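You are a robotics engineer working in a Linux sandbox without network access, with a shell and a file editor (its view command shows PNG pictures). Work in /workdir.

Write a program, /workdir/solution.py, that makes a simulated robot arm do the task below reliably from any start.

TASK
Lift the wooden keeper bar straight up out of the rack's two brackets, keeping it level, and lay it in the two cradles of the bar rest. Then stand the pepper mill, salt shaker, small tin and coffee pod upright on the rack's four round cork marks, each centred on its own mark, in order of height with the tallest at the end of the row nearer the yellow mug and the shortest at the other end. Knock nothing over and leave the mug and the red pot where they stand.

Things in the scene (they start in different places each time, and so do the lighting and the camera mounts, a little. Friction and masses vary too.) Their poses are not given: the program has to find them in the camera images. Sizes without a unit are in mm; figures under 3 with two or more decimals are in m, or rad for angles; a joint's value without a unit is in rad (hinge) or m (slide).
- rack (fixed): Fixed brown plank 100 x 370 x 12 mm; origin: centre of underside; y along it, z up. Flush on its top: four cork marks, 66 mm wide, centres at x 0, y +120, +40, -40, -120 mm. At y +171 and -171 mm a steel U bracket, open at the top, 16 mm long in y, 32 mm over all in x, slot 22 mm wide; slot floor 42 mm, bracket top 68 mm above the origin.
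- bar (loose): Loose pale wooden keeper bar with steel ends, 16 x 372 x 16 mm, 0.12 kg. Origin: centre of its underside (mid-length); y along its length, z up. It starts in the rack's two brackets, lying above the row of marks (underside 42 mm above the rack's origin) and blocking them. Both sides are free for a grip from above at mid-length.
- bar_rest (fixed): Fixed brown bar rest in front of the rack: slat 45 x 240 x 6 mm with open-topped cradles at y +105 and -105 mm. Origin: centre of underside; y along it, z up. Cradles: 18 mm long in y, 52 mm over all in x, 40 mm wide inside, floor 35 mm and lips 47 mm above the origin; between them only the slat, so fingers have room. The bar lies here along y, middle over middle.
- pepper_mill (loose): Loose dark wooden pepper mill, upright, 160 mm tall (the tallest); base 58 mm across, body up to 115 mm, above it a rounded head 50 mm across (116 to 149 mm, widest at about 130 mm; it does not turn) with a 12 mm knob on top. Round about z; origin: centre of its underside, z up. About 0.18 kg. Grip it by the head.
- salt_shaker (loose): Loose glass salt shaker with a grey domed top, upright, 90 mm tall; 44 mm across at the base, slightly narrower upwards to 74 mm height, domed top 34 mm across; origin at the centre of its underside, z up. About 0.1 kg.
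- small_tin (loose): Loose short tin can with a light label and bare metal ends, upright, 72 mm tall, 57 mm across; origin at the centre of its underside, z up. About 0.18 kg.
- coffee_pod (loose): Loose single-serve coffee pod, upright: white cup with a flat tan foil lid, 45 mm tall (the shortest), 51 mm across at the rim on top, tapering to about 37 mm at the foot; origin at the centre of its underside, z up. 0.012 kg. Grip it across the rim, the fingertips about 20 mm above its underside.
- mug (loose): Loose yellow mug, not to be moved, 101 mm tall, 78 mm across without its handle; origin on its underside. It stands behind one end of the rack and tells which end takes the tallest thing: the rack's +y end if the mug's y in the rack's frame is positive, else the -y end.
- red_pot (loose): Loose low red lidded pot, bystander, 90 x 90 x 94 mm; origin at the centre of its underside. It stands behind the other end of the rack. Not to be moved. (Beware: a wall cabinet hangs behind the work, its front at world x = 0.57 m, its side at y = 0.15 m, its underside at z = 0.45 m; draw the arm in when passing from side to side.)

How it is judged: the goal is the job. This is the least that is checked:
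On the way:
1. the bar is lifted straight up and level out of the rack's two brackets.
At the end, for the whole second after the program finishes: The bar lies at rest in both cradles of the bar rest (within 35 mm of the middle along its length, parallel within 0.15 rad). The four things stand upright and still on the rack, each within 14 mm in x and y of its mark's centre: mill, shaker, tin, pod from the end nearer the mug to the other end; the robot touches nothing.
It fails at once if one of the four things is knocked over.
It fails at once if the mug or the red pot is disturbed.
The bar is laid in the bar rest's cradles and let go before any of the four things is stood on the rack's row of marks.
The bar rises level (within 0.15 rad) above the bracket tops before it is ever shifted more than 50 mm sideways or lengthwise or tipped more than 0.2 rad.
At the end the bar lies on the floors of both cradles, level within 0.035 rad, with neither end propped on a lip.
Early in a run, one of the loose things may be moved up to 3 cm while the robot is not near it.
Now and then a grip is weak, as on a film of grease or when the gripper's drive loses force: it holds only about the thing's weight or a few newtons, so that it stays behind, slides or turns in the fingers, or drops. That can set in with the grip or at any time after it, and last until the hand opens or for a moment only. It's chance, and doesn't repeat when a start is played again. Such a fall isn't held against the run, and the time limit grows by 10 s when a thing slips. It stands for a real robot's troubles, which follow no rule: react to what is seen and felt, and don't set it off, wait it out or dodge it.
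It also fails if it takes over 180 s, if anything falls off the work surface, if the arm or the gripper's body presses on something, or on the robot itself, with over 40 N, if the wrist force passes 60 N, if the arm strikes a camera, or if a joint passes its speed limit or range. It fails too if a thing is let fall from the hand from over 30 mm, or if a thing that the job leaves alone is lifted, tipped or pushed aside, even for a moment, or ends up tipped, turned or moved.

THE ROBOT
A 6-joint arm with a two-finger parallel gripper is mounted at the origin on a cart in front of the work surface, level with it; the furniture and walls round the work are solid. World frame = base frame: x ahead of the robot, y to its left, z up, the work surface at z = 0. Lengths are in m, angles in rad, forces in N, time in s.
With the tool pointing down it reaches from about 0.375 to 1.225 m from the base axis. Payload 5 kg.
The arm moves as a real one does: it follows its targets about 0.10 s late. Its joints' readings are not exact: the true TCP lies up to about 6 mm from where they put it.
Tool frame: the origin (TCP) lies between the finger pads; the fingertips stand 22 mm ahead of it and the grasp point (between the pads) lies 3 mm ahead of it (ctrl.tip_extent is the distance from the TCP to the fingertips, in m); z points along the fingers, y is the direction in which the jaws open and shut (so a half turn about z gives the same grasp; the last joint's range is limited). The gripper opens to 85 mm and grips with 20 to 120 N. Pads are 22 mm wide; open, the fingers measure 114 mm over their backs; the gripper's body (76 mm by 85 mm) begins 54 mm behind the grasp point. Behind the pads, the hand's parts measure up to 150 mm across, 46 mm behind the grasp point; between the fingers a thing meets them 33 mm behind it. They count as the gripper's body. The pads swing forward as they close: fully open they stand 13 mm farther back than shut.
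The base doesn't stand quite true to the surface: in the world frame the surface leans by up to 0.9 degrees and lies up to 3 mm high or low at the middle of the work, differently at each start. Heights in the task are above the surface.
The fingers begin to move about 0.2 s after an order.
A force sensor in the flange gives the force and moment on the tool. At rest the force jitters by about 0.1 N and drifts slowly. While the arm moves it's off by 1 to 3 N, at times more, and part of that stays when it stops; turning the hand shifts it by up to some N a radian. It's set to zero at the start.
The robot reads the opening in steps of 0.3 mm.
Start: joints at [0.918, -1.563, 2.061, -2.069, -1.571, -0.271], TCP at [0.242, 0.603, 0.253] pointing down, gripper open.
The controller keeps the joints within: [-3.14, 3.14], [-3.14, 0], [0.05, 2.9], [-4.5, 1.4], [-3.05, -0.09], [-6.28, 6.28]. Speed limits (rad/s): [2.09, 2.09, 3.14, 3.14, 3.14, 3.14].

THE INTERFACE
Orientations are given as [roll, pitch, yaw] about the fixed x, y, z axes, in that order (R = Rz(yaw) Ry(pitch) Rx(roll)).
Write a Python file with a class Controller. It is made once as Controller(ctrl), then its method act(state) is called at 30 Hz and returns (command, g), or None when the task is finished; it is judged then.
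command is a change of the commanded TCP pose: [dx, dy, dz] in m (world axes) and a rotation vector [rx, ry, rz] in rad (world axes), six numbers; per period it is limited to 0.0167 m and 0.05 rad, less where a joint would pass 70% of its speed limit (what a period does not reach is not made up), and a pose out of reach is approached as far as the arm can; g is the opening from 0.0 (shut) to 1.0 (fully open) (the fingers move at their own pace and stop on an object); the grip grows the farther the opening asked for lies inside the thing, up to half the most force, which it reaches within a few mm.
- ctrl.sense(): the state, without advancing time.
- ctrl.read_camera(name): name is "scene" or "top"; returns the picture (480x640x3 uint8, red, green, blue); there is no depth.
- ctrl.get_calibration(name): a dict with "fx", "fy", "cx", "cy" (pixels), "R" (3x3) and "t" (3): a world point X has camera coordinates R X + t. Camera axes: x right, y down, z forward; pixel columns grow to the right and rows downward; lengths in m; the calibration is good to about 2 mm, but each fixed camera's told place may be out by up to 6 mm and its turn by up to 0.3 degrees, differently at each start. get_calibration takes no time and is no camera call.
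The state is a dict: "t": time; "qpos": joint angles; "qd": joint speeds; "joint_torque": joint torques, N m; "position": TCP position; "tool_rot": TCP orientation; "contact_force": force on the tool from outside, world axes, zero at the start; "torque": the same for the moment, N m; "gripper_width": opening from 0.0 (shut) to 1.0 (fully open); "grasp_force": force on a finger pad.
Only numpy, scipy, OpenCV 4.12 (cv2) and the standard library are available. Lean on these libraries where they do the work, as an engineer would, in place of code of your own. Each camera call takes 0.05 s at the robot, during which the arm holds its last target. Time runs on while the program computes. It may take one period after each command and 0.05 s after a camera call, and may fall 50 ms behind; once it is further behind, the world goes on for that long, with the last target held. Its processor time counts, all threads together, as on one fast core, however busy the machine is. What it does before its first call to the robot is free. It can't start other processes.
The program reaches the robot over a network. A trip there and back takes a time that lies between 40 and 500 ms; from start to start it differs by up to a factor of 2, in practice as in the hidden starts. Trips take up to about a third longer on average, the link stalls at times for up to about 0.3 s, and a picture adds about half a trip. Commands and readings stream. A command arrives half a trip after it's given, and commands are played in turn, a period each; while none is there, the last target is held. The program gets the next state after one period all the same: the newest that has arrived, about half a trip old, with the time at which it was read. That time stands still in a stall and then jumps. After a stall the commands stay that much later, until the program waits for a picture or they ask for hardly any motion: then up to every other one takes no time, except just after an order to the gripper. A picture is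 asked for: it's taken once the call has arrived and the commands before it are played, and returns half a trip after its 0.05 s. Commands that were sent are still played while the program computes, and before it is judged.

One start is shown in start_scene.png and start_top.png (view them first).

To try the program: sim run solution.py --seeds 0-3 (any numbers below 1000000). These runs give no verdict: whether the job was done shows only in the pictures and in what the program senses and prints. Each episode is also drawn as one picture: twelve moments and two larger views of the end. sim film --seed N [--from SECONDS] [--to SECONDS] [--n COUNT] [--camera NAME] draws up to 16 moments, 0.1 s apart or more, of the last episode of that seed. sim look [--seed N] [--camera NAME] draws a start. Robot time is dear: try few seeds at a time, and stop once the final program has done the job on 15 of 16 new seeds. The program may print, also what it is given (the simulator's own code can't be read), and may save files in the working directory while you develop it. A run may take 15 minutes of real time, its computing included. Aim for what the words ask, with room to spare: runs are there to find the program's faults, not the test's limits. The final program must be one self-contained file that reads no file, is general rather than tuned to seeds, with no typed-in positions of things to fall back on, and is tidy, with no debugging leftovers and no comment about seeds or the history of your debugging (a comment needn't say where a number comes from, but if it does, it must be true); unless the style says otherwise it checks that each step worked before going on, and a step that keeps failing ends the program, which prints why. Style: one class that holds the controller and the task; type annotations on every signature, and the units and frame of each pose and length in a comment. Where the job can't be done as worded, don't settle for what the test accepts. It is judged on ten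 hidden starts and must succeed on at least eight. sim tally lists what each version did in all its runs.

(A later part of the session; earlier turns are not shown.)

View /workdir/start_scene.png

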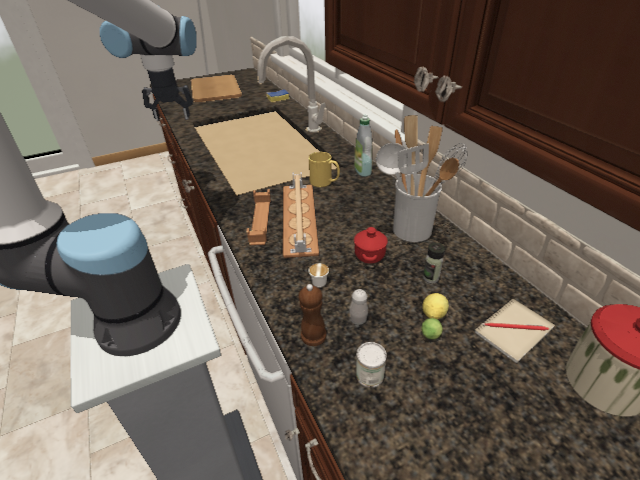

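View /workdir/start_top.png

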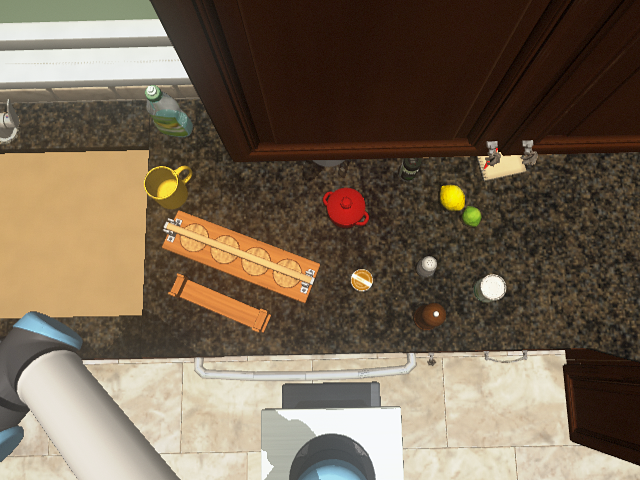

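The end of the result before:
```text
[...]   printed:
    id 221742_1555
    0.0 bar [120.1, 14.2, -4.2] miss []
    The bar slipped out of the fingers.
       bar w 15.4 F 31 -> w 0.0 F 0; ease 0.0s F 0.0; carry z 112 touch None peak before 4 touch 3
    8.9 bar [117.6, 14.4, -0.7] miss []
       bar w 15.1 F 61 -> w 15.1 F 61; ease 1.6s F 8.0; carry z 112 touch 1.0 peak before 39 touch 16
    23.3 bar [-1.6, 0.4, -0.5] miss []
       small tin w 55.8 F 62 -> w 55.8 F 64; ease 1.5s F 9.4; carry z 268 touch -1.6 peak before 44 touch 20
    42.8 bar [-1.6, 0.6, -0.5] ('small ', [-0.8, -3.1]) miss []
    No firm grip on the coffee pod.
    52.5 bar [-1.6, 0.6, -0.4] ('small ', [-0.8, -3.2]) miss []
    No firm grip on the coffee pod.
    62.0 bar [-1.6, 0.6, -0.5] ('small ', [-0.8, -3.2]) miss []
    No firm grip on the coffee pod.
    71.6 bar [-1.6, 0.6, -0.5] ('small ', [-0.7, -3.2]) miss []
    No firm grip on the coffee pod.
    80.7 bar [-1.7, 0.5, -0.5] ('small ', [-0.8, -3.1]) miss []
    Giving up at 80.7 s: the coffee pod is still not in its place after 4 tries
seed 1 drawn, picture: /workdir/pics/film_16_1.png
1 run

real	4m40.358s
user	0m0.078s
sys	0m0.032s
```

```bash
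cd /workdir; f=logs/221742_1555.log; awk '$0~/^ *[a-z-]* *[0-9]/' $f | awk '{t=($1~/^[0-9]/)?$1:$2} (t>4.8&&t<8 || t>12&&t<16 || t>29&&t<31.5|| t>48&&t<50.5) && NR%3==0'
```

View /workdir/pics/film_16_1.png

```text
 4.86 [ 497.8  234.2   54.  -115.2] [-0. -0. -0.] [0.5 1.2 0.5] g11.00 w21.02 F0.0
 4.97 [ 497.8  234.2   54.  -115.2] [0. 0. 0.] [0.4 1.1 0.2] g11.00 w21.02 F0.0
 5.06 [ 497.8  234.2   54.  -115.2] [ 0. -0.  0.] [0.7 1.2 0.8] g11.00 w21.02 F0.0
 5.17 [ 497.8  234.2   54.  -115.2] [0. 0. 0.] [0.5 1.2 0.2] g11.00 w21.02 F0.0
 5.28 [ 497.8  234.2   54.  -115.2] [0.2 0.  0.2] [1.1 1.2 2.4] g11.00 w15.11 F58.7
 5.38 [ 497.8  234.2   54.  -115.2] [0.2 0.  0.2] [1.  1.2 2.5] g11.00 w15.11 F58.7
 5.46 [ 497.8  234.2   54.  -115.2] [0.2 0.  0.2] [1.1 1.3 2.6] g11.00 w15.11 F58.7
carry 5.54 [ 497.8  234.2   58.3 -115.2] [ 0.1  0.  -4.2] [1.4 1.5 1.1] g11.00 w15.77 F10.8
carry 5.67 [ 497.8  234.2   69.  -115.2] [  0.1   0.  -15. ] [0.8 1.2 1. ] g11.00 w15.77 F5.7
carry 5.77 [ 497.8  234.2   86.2 -115.2] [  0.    0.  -32.1] [ 0.5  1.4 -0.4] g11.00 w15.77 F5.5
carry 5.87 [ 497.8  234.2  101.3 -115.2] [ -0.2  -0.  -45. ] [ 1.1  0.9 -1.4] g11.00 w15.77 F5.1
carry 5.97 [ 497.8  234.2  109.9 -115.2] [ -0.1  -0.  -45.6] [-0.9  0.7  0.3] g11.00 w15.77 F3.9
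carry 6.06 [ 497.   234.2  112.  -115.1] [  0.7  -0.  -41.3] [ 1.3  0.4 -1.7] g11.00 w15.77 F4.8
carry 6.18 [ 489.4  234.1  112.  -114.9] [  8.3   0.  -24.1] [ 0.7  0.9 -0.1] g11.00 w12.15 F0.0
carry 6.28 [ 474.3  234.   112.  -114.4] [ 23.7   0.2 -11.4] [0.6 0.8 0.6] g11.00 w10.84 F0.0
- 6.37 [ 474.3  234.   112.  -114.4] [23.8  0.2 -3.3] [ 0.5  0.6 -0.2] g45.00 w10.84 F0.0
- 6.46 [ 474.3  234.   112.  -114.4] [22.6  0.2 -0.4] [ 1.7  1.  -0.2] g45.00 w10.84 F0.0
- 6.56 [ 474.3  234.   112.  -114.4] [15.7  0.1  0.1] [ 2.6  1.6 -0. ] g45.00 w10.84 F0.0
- 6.64 [ 474.3  234.   112.  -114.4] [5.7 0.  0. ] [-0.8  0.9  0.2] g45.00 w10.84 F0.0
- 6.78 [ 474.3  234.   112.  -114.4] [ 0.3  0.  -0. ] [0.8 0.8 0.1] g45.00 w10.84 F0.0
- 6.88 [ 474.3  234.   112.  -114.4] [0. 0. 0.] [1.2 1.2 0.1] g45.00 w24.31 F0.0
- 6.92 [ 474.3  234.   112.  -114.4] [0. 0. 0.] [ 1.1  1.1 -0. ] g45.00 w30.55 F0.0
- 7.07 [ 474.3  234.   113.6 -114.4] [ 0.  -0.  -1.6] [ 1.4  1.1 -0.1] g45.00 w45.00 F0.0
- 7.17 [ 474.3  234.   128.3 -114.4] [  0.   -0.  -16.2] [ 1.5  1.1 -0. ] g45.00 w45.00 F0.0
- 7.26 [ 474.3  234.   152.6 -114.4] [  0.   -0.  -40.6] [ 1.3  1.  -0. ] g45.00 w45.00 F0.0
- 7.36 [ 474.3  234.   172.1 -114.4] [  0.    0.  -60.1] [1.3 0.9 0.1] g45.00 w45.00 F0.0
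- 7.47 [ 473.5  235.3  177.3 -115.3] [  0.5  -1.4 -61.8] [ 0.8  0.9 -1.4] g85.00 w45.00 F0.0
- 7.55 [ 466.2  246.9  179.7 -123.7] [  7.6 -12.9 -54.3] [ 0.3  0.  -2.2] g85.00 w45.00 F0.0
- 7.66 [ 451.7  269.9  184.4 -140.4] [ 22.6 -35.9 -35.4] [-0.2  0.   0.3] g85.00 w45.00 F0.0
- 7.76 [ 430.8  303.3  191.3 -164.5] [ 44.  -69.1 -22.9] [ 1.1 -0.1  3. ] g85.00 w45.00 F0.0
- 7.87 [ 409.   337.9  198.5 -189.6] [  64.3 -101.3  -21.8] [ 1.6 -0.7 -0. ] g85.00 w45.00 F0.0
- 7.97 [ 387.3  372.5  205.6 -214.7] [  77.8 -123.3  -25.5] [ 2.5 -0.7  0.4] g85.00 w48.61 F0.0
- 12.03 [ 495.4  234.6   55.6 -111.9] [ 0.6  0.1 69.8] [1.7 0.4 2.3] g45.00 w77.19 F0.0
- 12.14 [ 495.4  234.6   54.  -111.9] [ 0.5  0.1 48.3] [1.  1.6 0. ] g45.00 w62.41 F0.0
- 12.22 [ 495.4  234.6   54.  -111.9] [ 0.3  0.1 30.8] [1.4 1.4 1. ] g45.00 w51.24 F0.0
- 12.30 [ 495.4  234.6   54.  -111.9] [-0.  -0.  13.4] [ 1.5  0.9 -0.5] g45.00 w45.00 F0.0
- 12.38 [ 495.4  234.6   54.  -111.9] [-0.3 -0.1  3.9] [ 0.3  0.5 -1.9] g45.00 w45.00 F0.0
- 12.47 [ 495.4  234.6   54.  -111.9] [-0.3 -0.1  0.3] [0.6 1.  0.6] g45.00 w45.00 F0.0
- 12.62 [ 495.4  234.6   54.  -111.9] [-0. -0. -0.] [0.8 1.2 1.3] g45.00 w45.00 F0.0
- 12.72 [ 495.4  234.6   54.  -111.9] [-0. -0. -0.] [0.5 1.3 1. ] g21.00 w45.00 F0.0
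- 12.83 [ 495.4  234.6   54.  -111.9] [ 0. -0.  0.] [0.4 1.2 1. ] g21.00 w45.00 F0.0
- 12.93 [ 495.4  234.6   54.  -111.9] [ 0. -0.  0.] [0.4 1.4 1. ] g21.00 w45.00 F0.0
- 13.04 [ 495.4  234.6   54.  -111.9] [-0. -0. -0.] [0.5 1.3 1.1] g21.00 w45.00 F0.0
- 13.11 [ 495.4  234.6   54.  -111.9] [ 0. -0.  0.] [0.5 1.4 1.1] g21.00 w43.68 F0.0
- 13.20 [ 495.4  234.6   54.  -111.9] [ 0. -0.  0.] [0.4 1.  1.1] g21.00 w30.55 F0.0
- 13.32 [ 495.4  234.6   54.  -111.9] [ 0. -0. -0.] [0.4 1.3 1.3] g21.00 w21.02 F0.0
- 13.42 [ 495.4  234.6   54.  -111.9] [ 0. -0.  0.] [0.5 1.3 1.2] g11.00 w21.02 F0.0
- 13.49 [ 495.4  234.6   54.  -111.9] [ 0. -0. -0.] [0.6 1.3 1. ] g11.00 w21.02 F0.0
- 13.63 [ 495.4  234.6   54.  -111.9] [ 0.  0. -0.] [0.4 1.  1. ] g11.00 w21.02 F0.0
- 13.72 [ 495.4  234.6   54.  -111.9] [ 0.  0. -0.] [0.5 1.4 1. ] g11.00 w21.02 F0.0
- 13.81 [ 495.4  234.6   54.  -111.9] [ 0. -0.  0.] [0.5 1.2 0.9] g11.00 w21.02 F0.0
- 13.93 [ 495.4  234.6   54.  -111.9] [ 1.7 -0.1  0.9] [10.   0.3  0.1] g11.00 w15.11 F61.2
- 14.01 [ 495.4  234.6   54.  -111.9] [ 1.6 -0.1  0.9] [14.  -0.5 -1.4] g11.00 w15.11 F61.0
- 14.12 [ 495.9  234.5   54.  -111.9] [ 1.1 -0.   0.9] [14.2 -0.3 -1.3] g11.00 w15.11 F61.0
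carry 14.20 [ 496.8  234.4   54.7 -111.9] [0.2 0.1 0.2] [14.  -0.3 -1.4] g11.00 w15.11 F61.0
carry 14.32 [ 496.8  234.4   61.2 -111.9] [ 0.2  0.1 -6.3] [13.7 -0.6 -1.4] g11.00 w15.11 F61.0
carry 14.43 [ 496.8  234.4   74.  -111.9] [  0.3   0.1 -19.2] [10.8 -0.3  0.7] g11.00 w15.11 F61.1
carry 14.53 [ 496.8  234.4   92.  -111.9] [  0.4   0.  -37.3] [ 5.8  1.5 -1.6] g11.00 w15.11 F60.9
carry 14.63 [ 496.8  234.4  104.8 -111.9] [  0.4  -0.1 -47.4] [ 7.9  0.4 -4.4] g11.00 w15.11 F60.6
carry 14.72 [ 496.8  234.4  111.3 -111.9] [  0.4  -0.1 -47. ] [ 8.2 -0.3 -4.3] g11.00 w15.11 F60.6
carry 14.78 [ 494.3  234.4  112.  -111.9] [  2.9  -0.1 -40.4] [ 7.7  0.3 -5. ] g11.00 w15.11 F60.6
carry 14.92 [ 484.3  234.3  112.  -111.8] [ 12.6   0.1 -18. ] [ 0.5  1.4 -0.8] g11.00 w15.11 F60.8
carry 15.03 [ 466.8  234.1  112.  -111.7] [30.1  0.3 -5.1] [ 0.9  0.4 -0.7] g11.00 w15.11 F60.8
carry 15.11 [ 441.9  233.9  112.  -111.6] [54.8  0.6 -1.3] [ 1.4 -0.2 -0.6] g11.00 w15.11 F60.8
carry 15.22 [ 414.4  233.6  112.  -111.4] [76.8  0.7 -0.1] [ 2.   1.  -2.5] g11.00 w15.11 F60.8
carry 15.31 [ 394.5  233.5  112.  -111.3] [87.2  0.8  0. ] [ 2.1  1.2 -2.4] g11.00 w15.11 F60.8
carry 15.43 [ 382.   233.4  112.  -111.2] [79.6  0.7 -0. ] [ 3.1 -0.1 -0.5] g11.00 w15.11 F60.8
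carry 15.52 [ 377.   233.3  112.  -111.2] [63.1  0.6  0.2] [ 1.   1.7 -1. ] g11.00 w15.11 F60.8
carry 15.60 [ 377.   233.3  107.3 -111.2] [41.6  0.4  4.7] [-0.4  0.4 -1.6] g11.00 w15.11 F60.8
carry 15.73 [ 377.   233.3   95.7 -111.2] [15.5  0.2 16.2] [-0.1  1.9 -2.3] g11.00 w15.11 F60.8
carry 15.83 [ 377.   233.3   81.8 -111.2] [ 4.4  0.1 30.1] [-0.3  0.6 -1.7] g11.00 w15.11 F60.8
carry 15.93 [ 377.   233.3   74.8 -111.2] [ 0.8  0.  36.3] [ 0.2  1.4 -0.7] g11.00 w15.11 F60.8
carry 29.05 [ 415.1 -349.2   62.5 -116.4] [ 0.2 -0.4 -2.1] [0.4 2.6 9.5] g52.00 w55.84 F61.7
carry 29.16 [ 415.1 -349.2   72.5 -116.4] [  0.2  -0.4 -12. ] [0.5 2.8 9.5] g52.00 w55.84 F61.7
carry 29.25 [ 415.1 -349.2   90.  -116.4] [  0.2  -0.4 -29.5] [0.4 2.6 9.8] g52.00 w55.84 F61.7
carry 29.35 [ 415.1 -349.2  114.1 -116.4] [  0.2  -0.3 -53.5] [ 2.3  0.  -0. ] g52.00 w55.84 F63.2
carry 29.46 [ 415.1 -349.2  139.  -116.4] [ -0.2   0.3 -75. ] [ 1.2  1.  -3.2] g52.00 w55.84 F63.8
carry 29.57 [ 415.1 -349.2  164.  -116.4] [ -0.2   0.3 -88.9] [ 1.7  0.7 -4.1] g52.00 w55.84 F63.8
carry 29.65 [ 415.1 -349.2  189.  -116.4] [ -0.2   0.3 -99.5] [ 0.9  0.8 -4.1] g52.00 w55.84 F63.8
carry 29.75 [ 415.1 -349.2  213.9 -116.4] [-1.000e-01  1.000e-01 -1.015e+02] [ 1.   1.  -2.1] g52.00 w55.84 F63.8
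carry 29.86 [ 415.1 -349.2  238.  -116.4] [  0.   -0.1 -98.7] [ 1.8  1.  -1.3] g52.00 w55.84 F63.8
carry 29.97 [ 415.1 -349.2  255.5 -116.4] [  0.1  -0.1 -89.2] [ 1.4  1.6 -1.6] g52.00 w55.84 F63.8
carry 30.06 [ 415.1 -349.2  265.5 -116.4] [  0.1  -0.1 -76.3] [ 1.4  1.1 -1.6] g52.00 w55.84 F63.9
carry 30.16 [ 415.3 -348.3  268.  -116.4] [ -0.1  -1.  -53.8] [-0.   0.8 -2.1] g52.00 w55.84 F63.8
carry 30.26 [ 416.4 -340.5  268.  -116.4] [ -1.1  -8.9 -30.5] [ 0.7  0.8 -1.2] g52.00 w55.84 F63.9
carry 30.34 [ 418.6 -324.8  268.  -116.4] [ -3.3 -24.6 -15.7] [ 1.6  0.6 -1.2] g52.00 w55.84 F63.9
carry 30.47 [ 422.  -301.2  268.  -116.3] [ -6.7 -48.1  -2.9] [ 1.3  0.6 -1.2] g52.00 w55.84 F63.9
carry 30.56 [ 426.4 -270.7  268.  -116.2] [-10.9 -76.7  -0.4] [ 0.7 -0.3 -1.7] g52.00 w55.84 F63.9
carry 30.67 [ 430.8 -239.3  268.  -116.2] [-14.1 -98.7  -0.2] [ 0.3 -0.  -1.8] g52.00 w55.84 F63.9
carry 30.75 [ 435.3 -207.9  268.  -116.1] [ -16.7 -116.8   -0.2] [-0.8 -0.9 -2.2] g52.00 w55.84 F63.9
carry 30.87 [ 439.8 -176.5  268.  -116.1] [-1.710e+01 -1.205e+02 -1.000e-01] [-0.6 -1.7 -1.9] g52.00 w55.84 F63.9
carry 30.96 [ 444.3 -145.1  268.  -116. ] [-1.760e+01 -1.246e+02 -1.000e-01] [ 1.5 -0.2 -3. ] g52.00 w55.84 F63.9
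carry 31.06 [ 448.8 -113.7  268.  -115.9] [-1.770e+01 -1.256e+02 -1.000e-01] [ 0.5  0.9 -2.5] g52.00 w55.84 F63.9
carry 31.15 [ 453.3  -82.2  268.  -115.9] [-1.830e+01 -1.297e+02 -1.000e-01] [ 0.4  0.8 -2.8] g52.00 w55.84 F63.9
carry 31.26 [ 457.8  -50.8  268.  -115.8] [-1.790e+01 -1.275e+02 -1.000e-01] [ 0.8  0.8 -1.3] g52.00 w55.84 F63.9
carry 31.36 [ 462.2  -19.4  268.  -115.8] [-1.790e+01 -1.275e+02 -1.000e-01] [ 0.8  0.6 -0.5] g52.00 w55.84 F63.9
carry 31.47 [ 466.7   12.   268.  -115.7] [-1.760e+01 -1.249e+02 -1.000e-01] [ 0.4  1.  -1.2] g52.00 w55.84 F63.9
- 48.04 [ 477.7 -222.5   38.7 -115.4] [-0.  0. -0.] [1.4 1.5 0.8] g46.00 w71.60 F0.0
- 48.12 [ 477.7 -222.5   38.7 -115.4] [-0.  0. -0.] [1.  1.  0.8] g46.00 w60.11 F0.0
- 48.22 [ 477.7 -222.5   38.7 -115.4] [ 0.1 -0.1  0.1] [-1.8  4.  21.1] g46.00 w47.63 F45.9
- 48.31 [ 477.7 -222.5   38.7 -115.4] [ 0.4 -0.3  0.4] [-0.8  3.2 11.4] g46.00 w46.97 F52.5
- 48.44 [ 477.7 -222.5   38.7 -115.4] [ 0.4 -0.3  0.4] [-0.4  2.8 11.2] g85.00 w46.97 F52.5
- 48.51 [ 477.7 -222.5   38.7 -115.4] [ 0.4 -0.3  0.4] [-0.2  2.8 11.1] g85.00 w46.97 F52.5
- 48.64 [ 477.7 -222.5   38.7 -115.4] [ 0.3 -0.3  0.4] [ 0.   2.6 10.8] g85.00 w46.97 F52.5
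- 48.73 [ 477.7 -222.5   38.7 -115.4] [ 0.4 -0.3  0.4] [-0.4  2.7 11.2] g85.00 w46.97 F52.5
- 48.81 [ 477.7 -222.5   38.7 -115.4] [ 0.3 -0.3  0.3] [0.8 0.6 0.8] g85.00 w49.60 F0.0
- 48.93 [ 477.7 -222.5   38.7 -115.4] [ 0. -0.  0.] [1.1 0.8 0.8] g85.00 w67.33 F0.0
- 49.03 [ 477.7 -222.5   38.7 -115.4] [ 0.  0. -0.] [0.6 0.8 1.1] g85.00 w80.47 F0.0
- 49.12 [ 477.7 -222.5   43.5 -115.4] [ 0.  -0.  -4.9] [1.  0.7 0.9] g85.00 w85.07 F0.0
- 49.23 [ 477.7 -222.5   63.  -115.4] [  0.    0.  -24.4] [1.2 0.7 1.2] g85.00 w85.07 F0.0
- 49.31 [ 477.7 -222.5   87.4 -115.4] [  0.   -0.  -48.8] [1.1 0.6 1. ] g85.00 w85.07 F0.0
- 49.42 [ 477.7 -222.5  102.  -115.4] [ -0.1   0.1 -62.4] [ 1.4  0.3 -0.7] g85.00 w85.07 F0.0
- 49.53 [ 477.7 -222.5  108.5 -115.4] [ -0.3   0.3 -57.8] [ 1.7  0.9 -1.9] g85.00 w85.07 F0.0
- 49.60 [ 477.7 -222.5  127.8 -115.4] [ -0.2   0.1 -63.6] [-0.7  1.4 -1.2] g85.00 w85.07 F0.0
- 49.69 [ 477.7 -222.5  151.8 -115.4] [  0.2  -0.2 -67. ] [ 1.4 -0.6  0.7] g85.00 w85.07 F0.0
- 49.83 [ 477.7 -222.5  175.9 -115.4] [  0.3  -0.3 -73.2] [1.3 0.4 0.5] g85.00 w85.07 F0.0
- 49.93 [ 477.7 -222.5  195.2 -115.4] [ -0.2   0.1 -79.8] [ 1.3  0.8 -2. ] g85.00 w85.07 F0.0
- 50.00 [ 477.3 -221.1  200.1 -115.8] [  0.3  -1.4 -71.3] [ 1.2  1.7 -0.9] g85.00 w85.07 F0.0
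- 50.12 [ 473.5 -207.7  201.  -120.1] [  4.3 -14.9 -44.7] [ 0.6  0.9 -0.8] g85.00 w85.07 F0.0
- 50.23 [ 465.9 -181.1  202.7 -128.7] [ 12.1 -41.7 -21.3] [1.3 0.6 1.4] g85.00 w85.07 F0.0
- 50.33 [ 454.9 -142.6  205.2 -141.1] [ 23.2 -80.   -8.4] [ 1.  -0.2  1.7] g85.00 w85.07 F0.0
- 50.43 [ 443.5 -102.7  207.7 -154. ] [  32.6 -113.5   -7.4] [ 1.6 -0.9  1.1] g85.00 w85.07 F0.0
```

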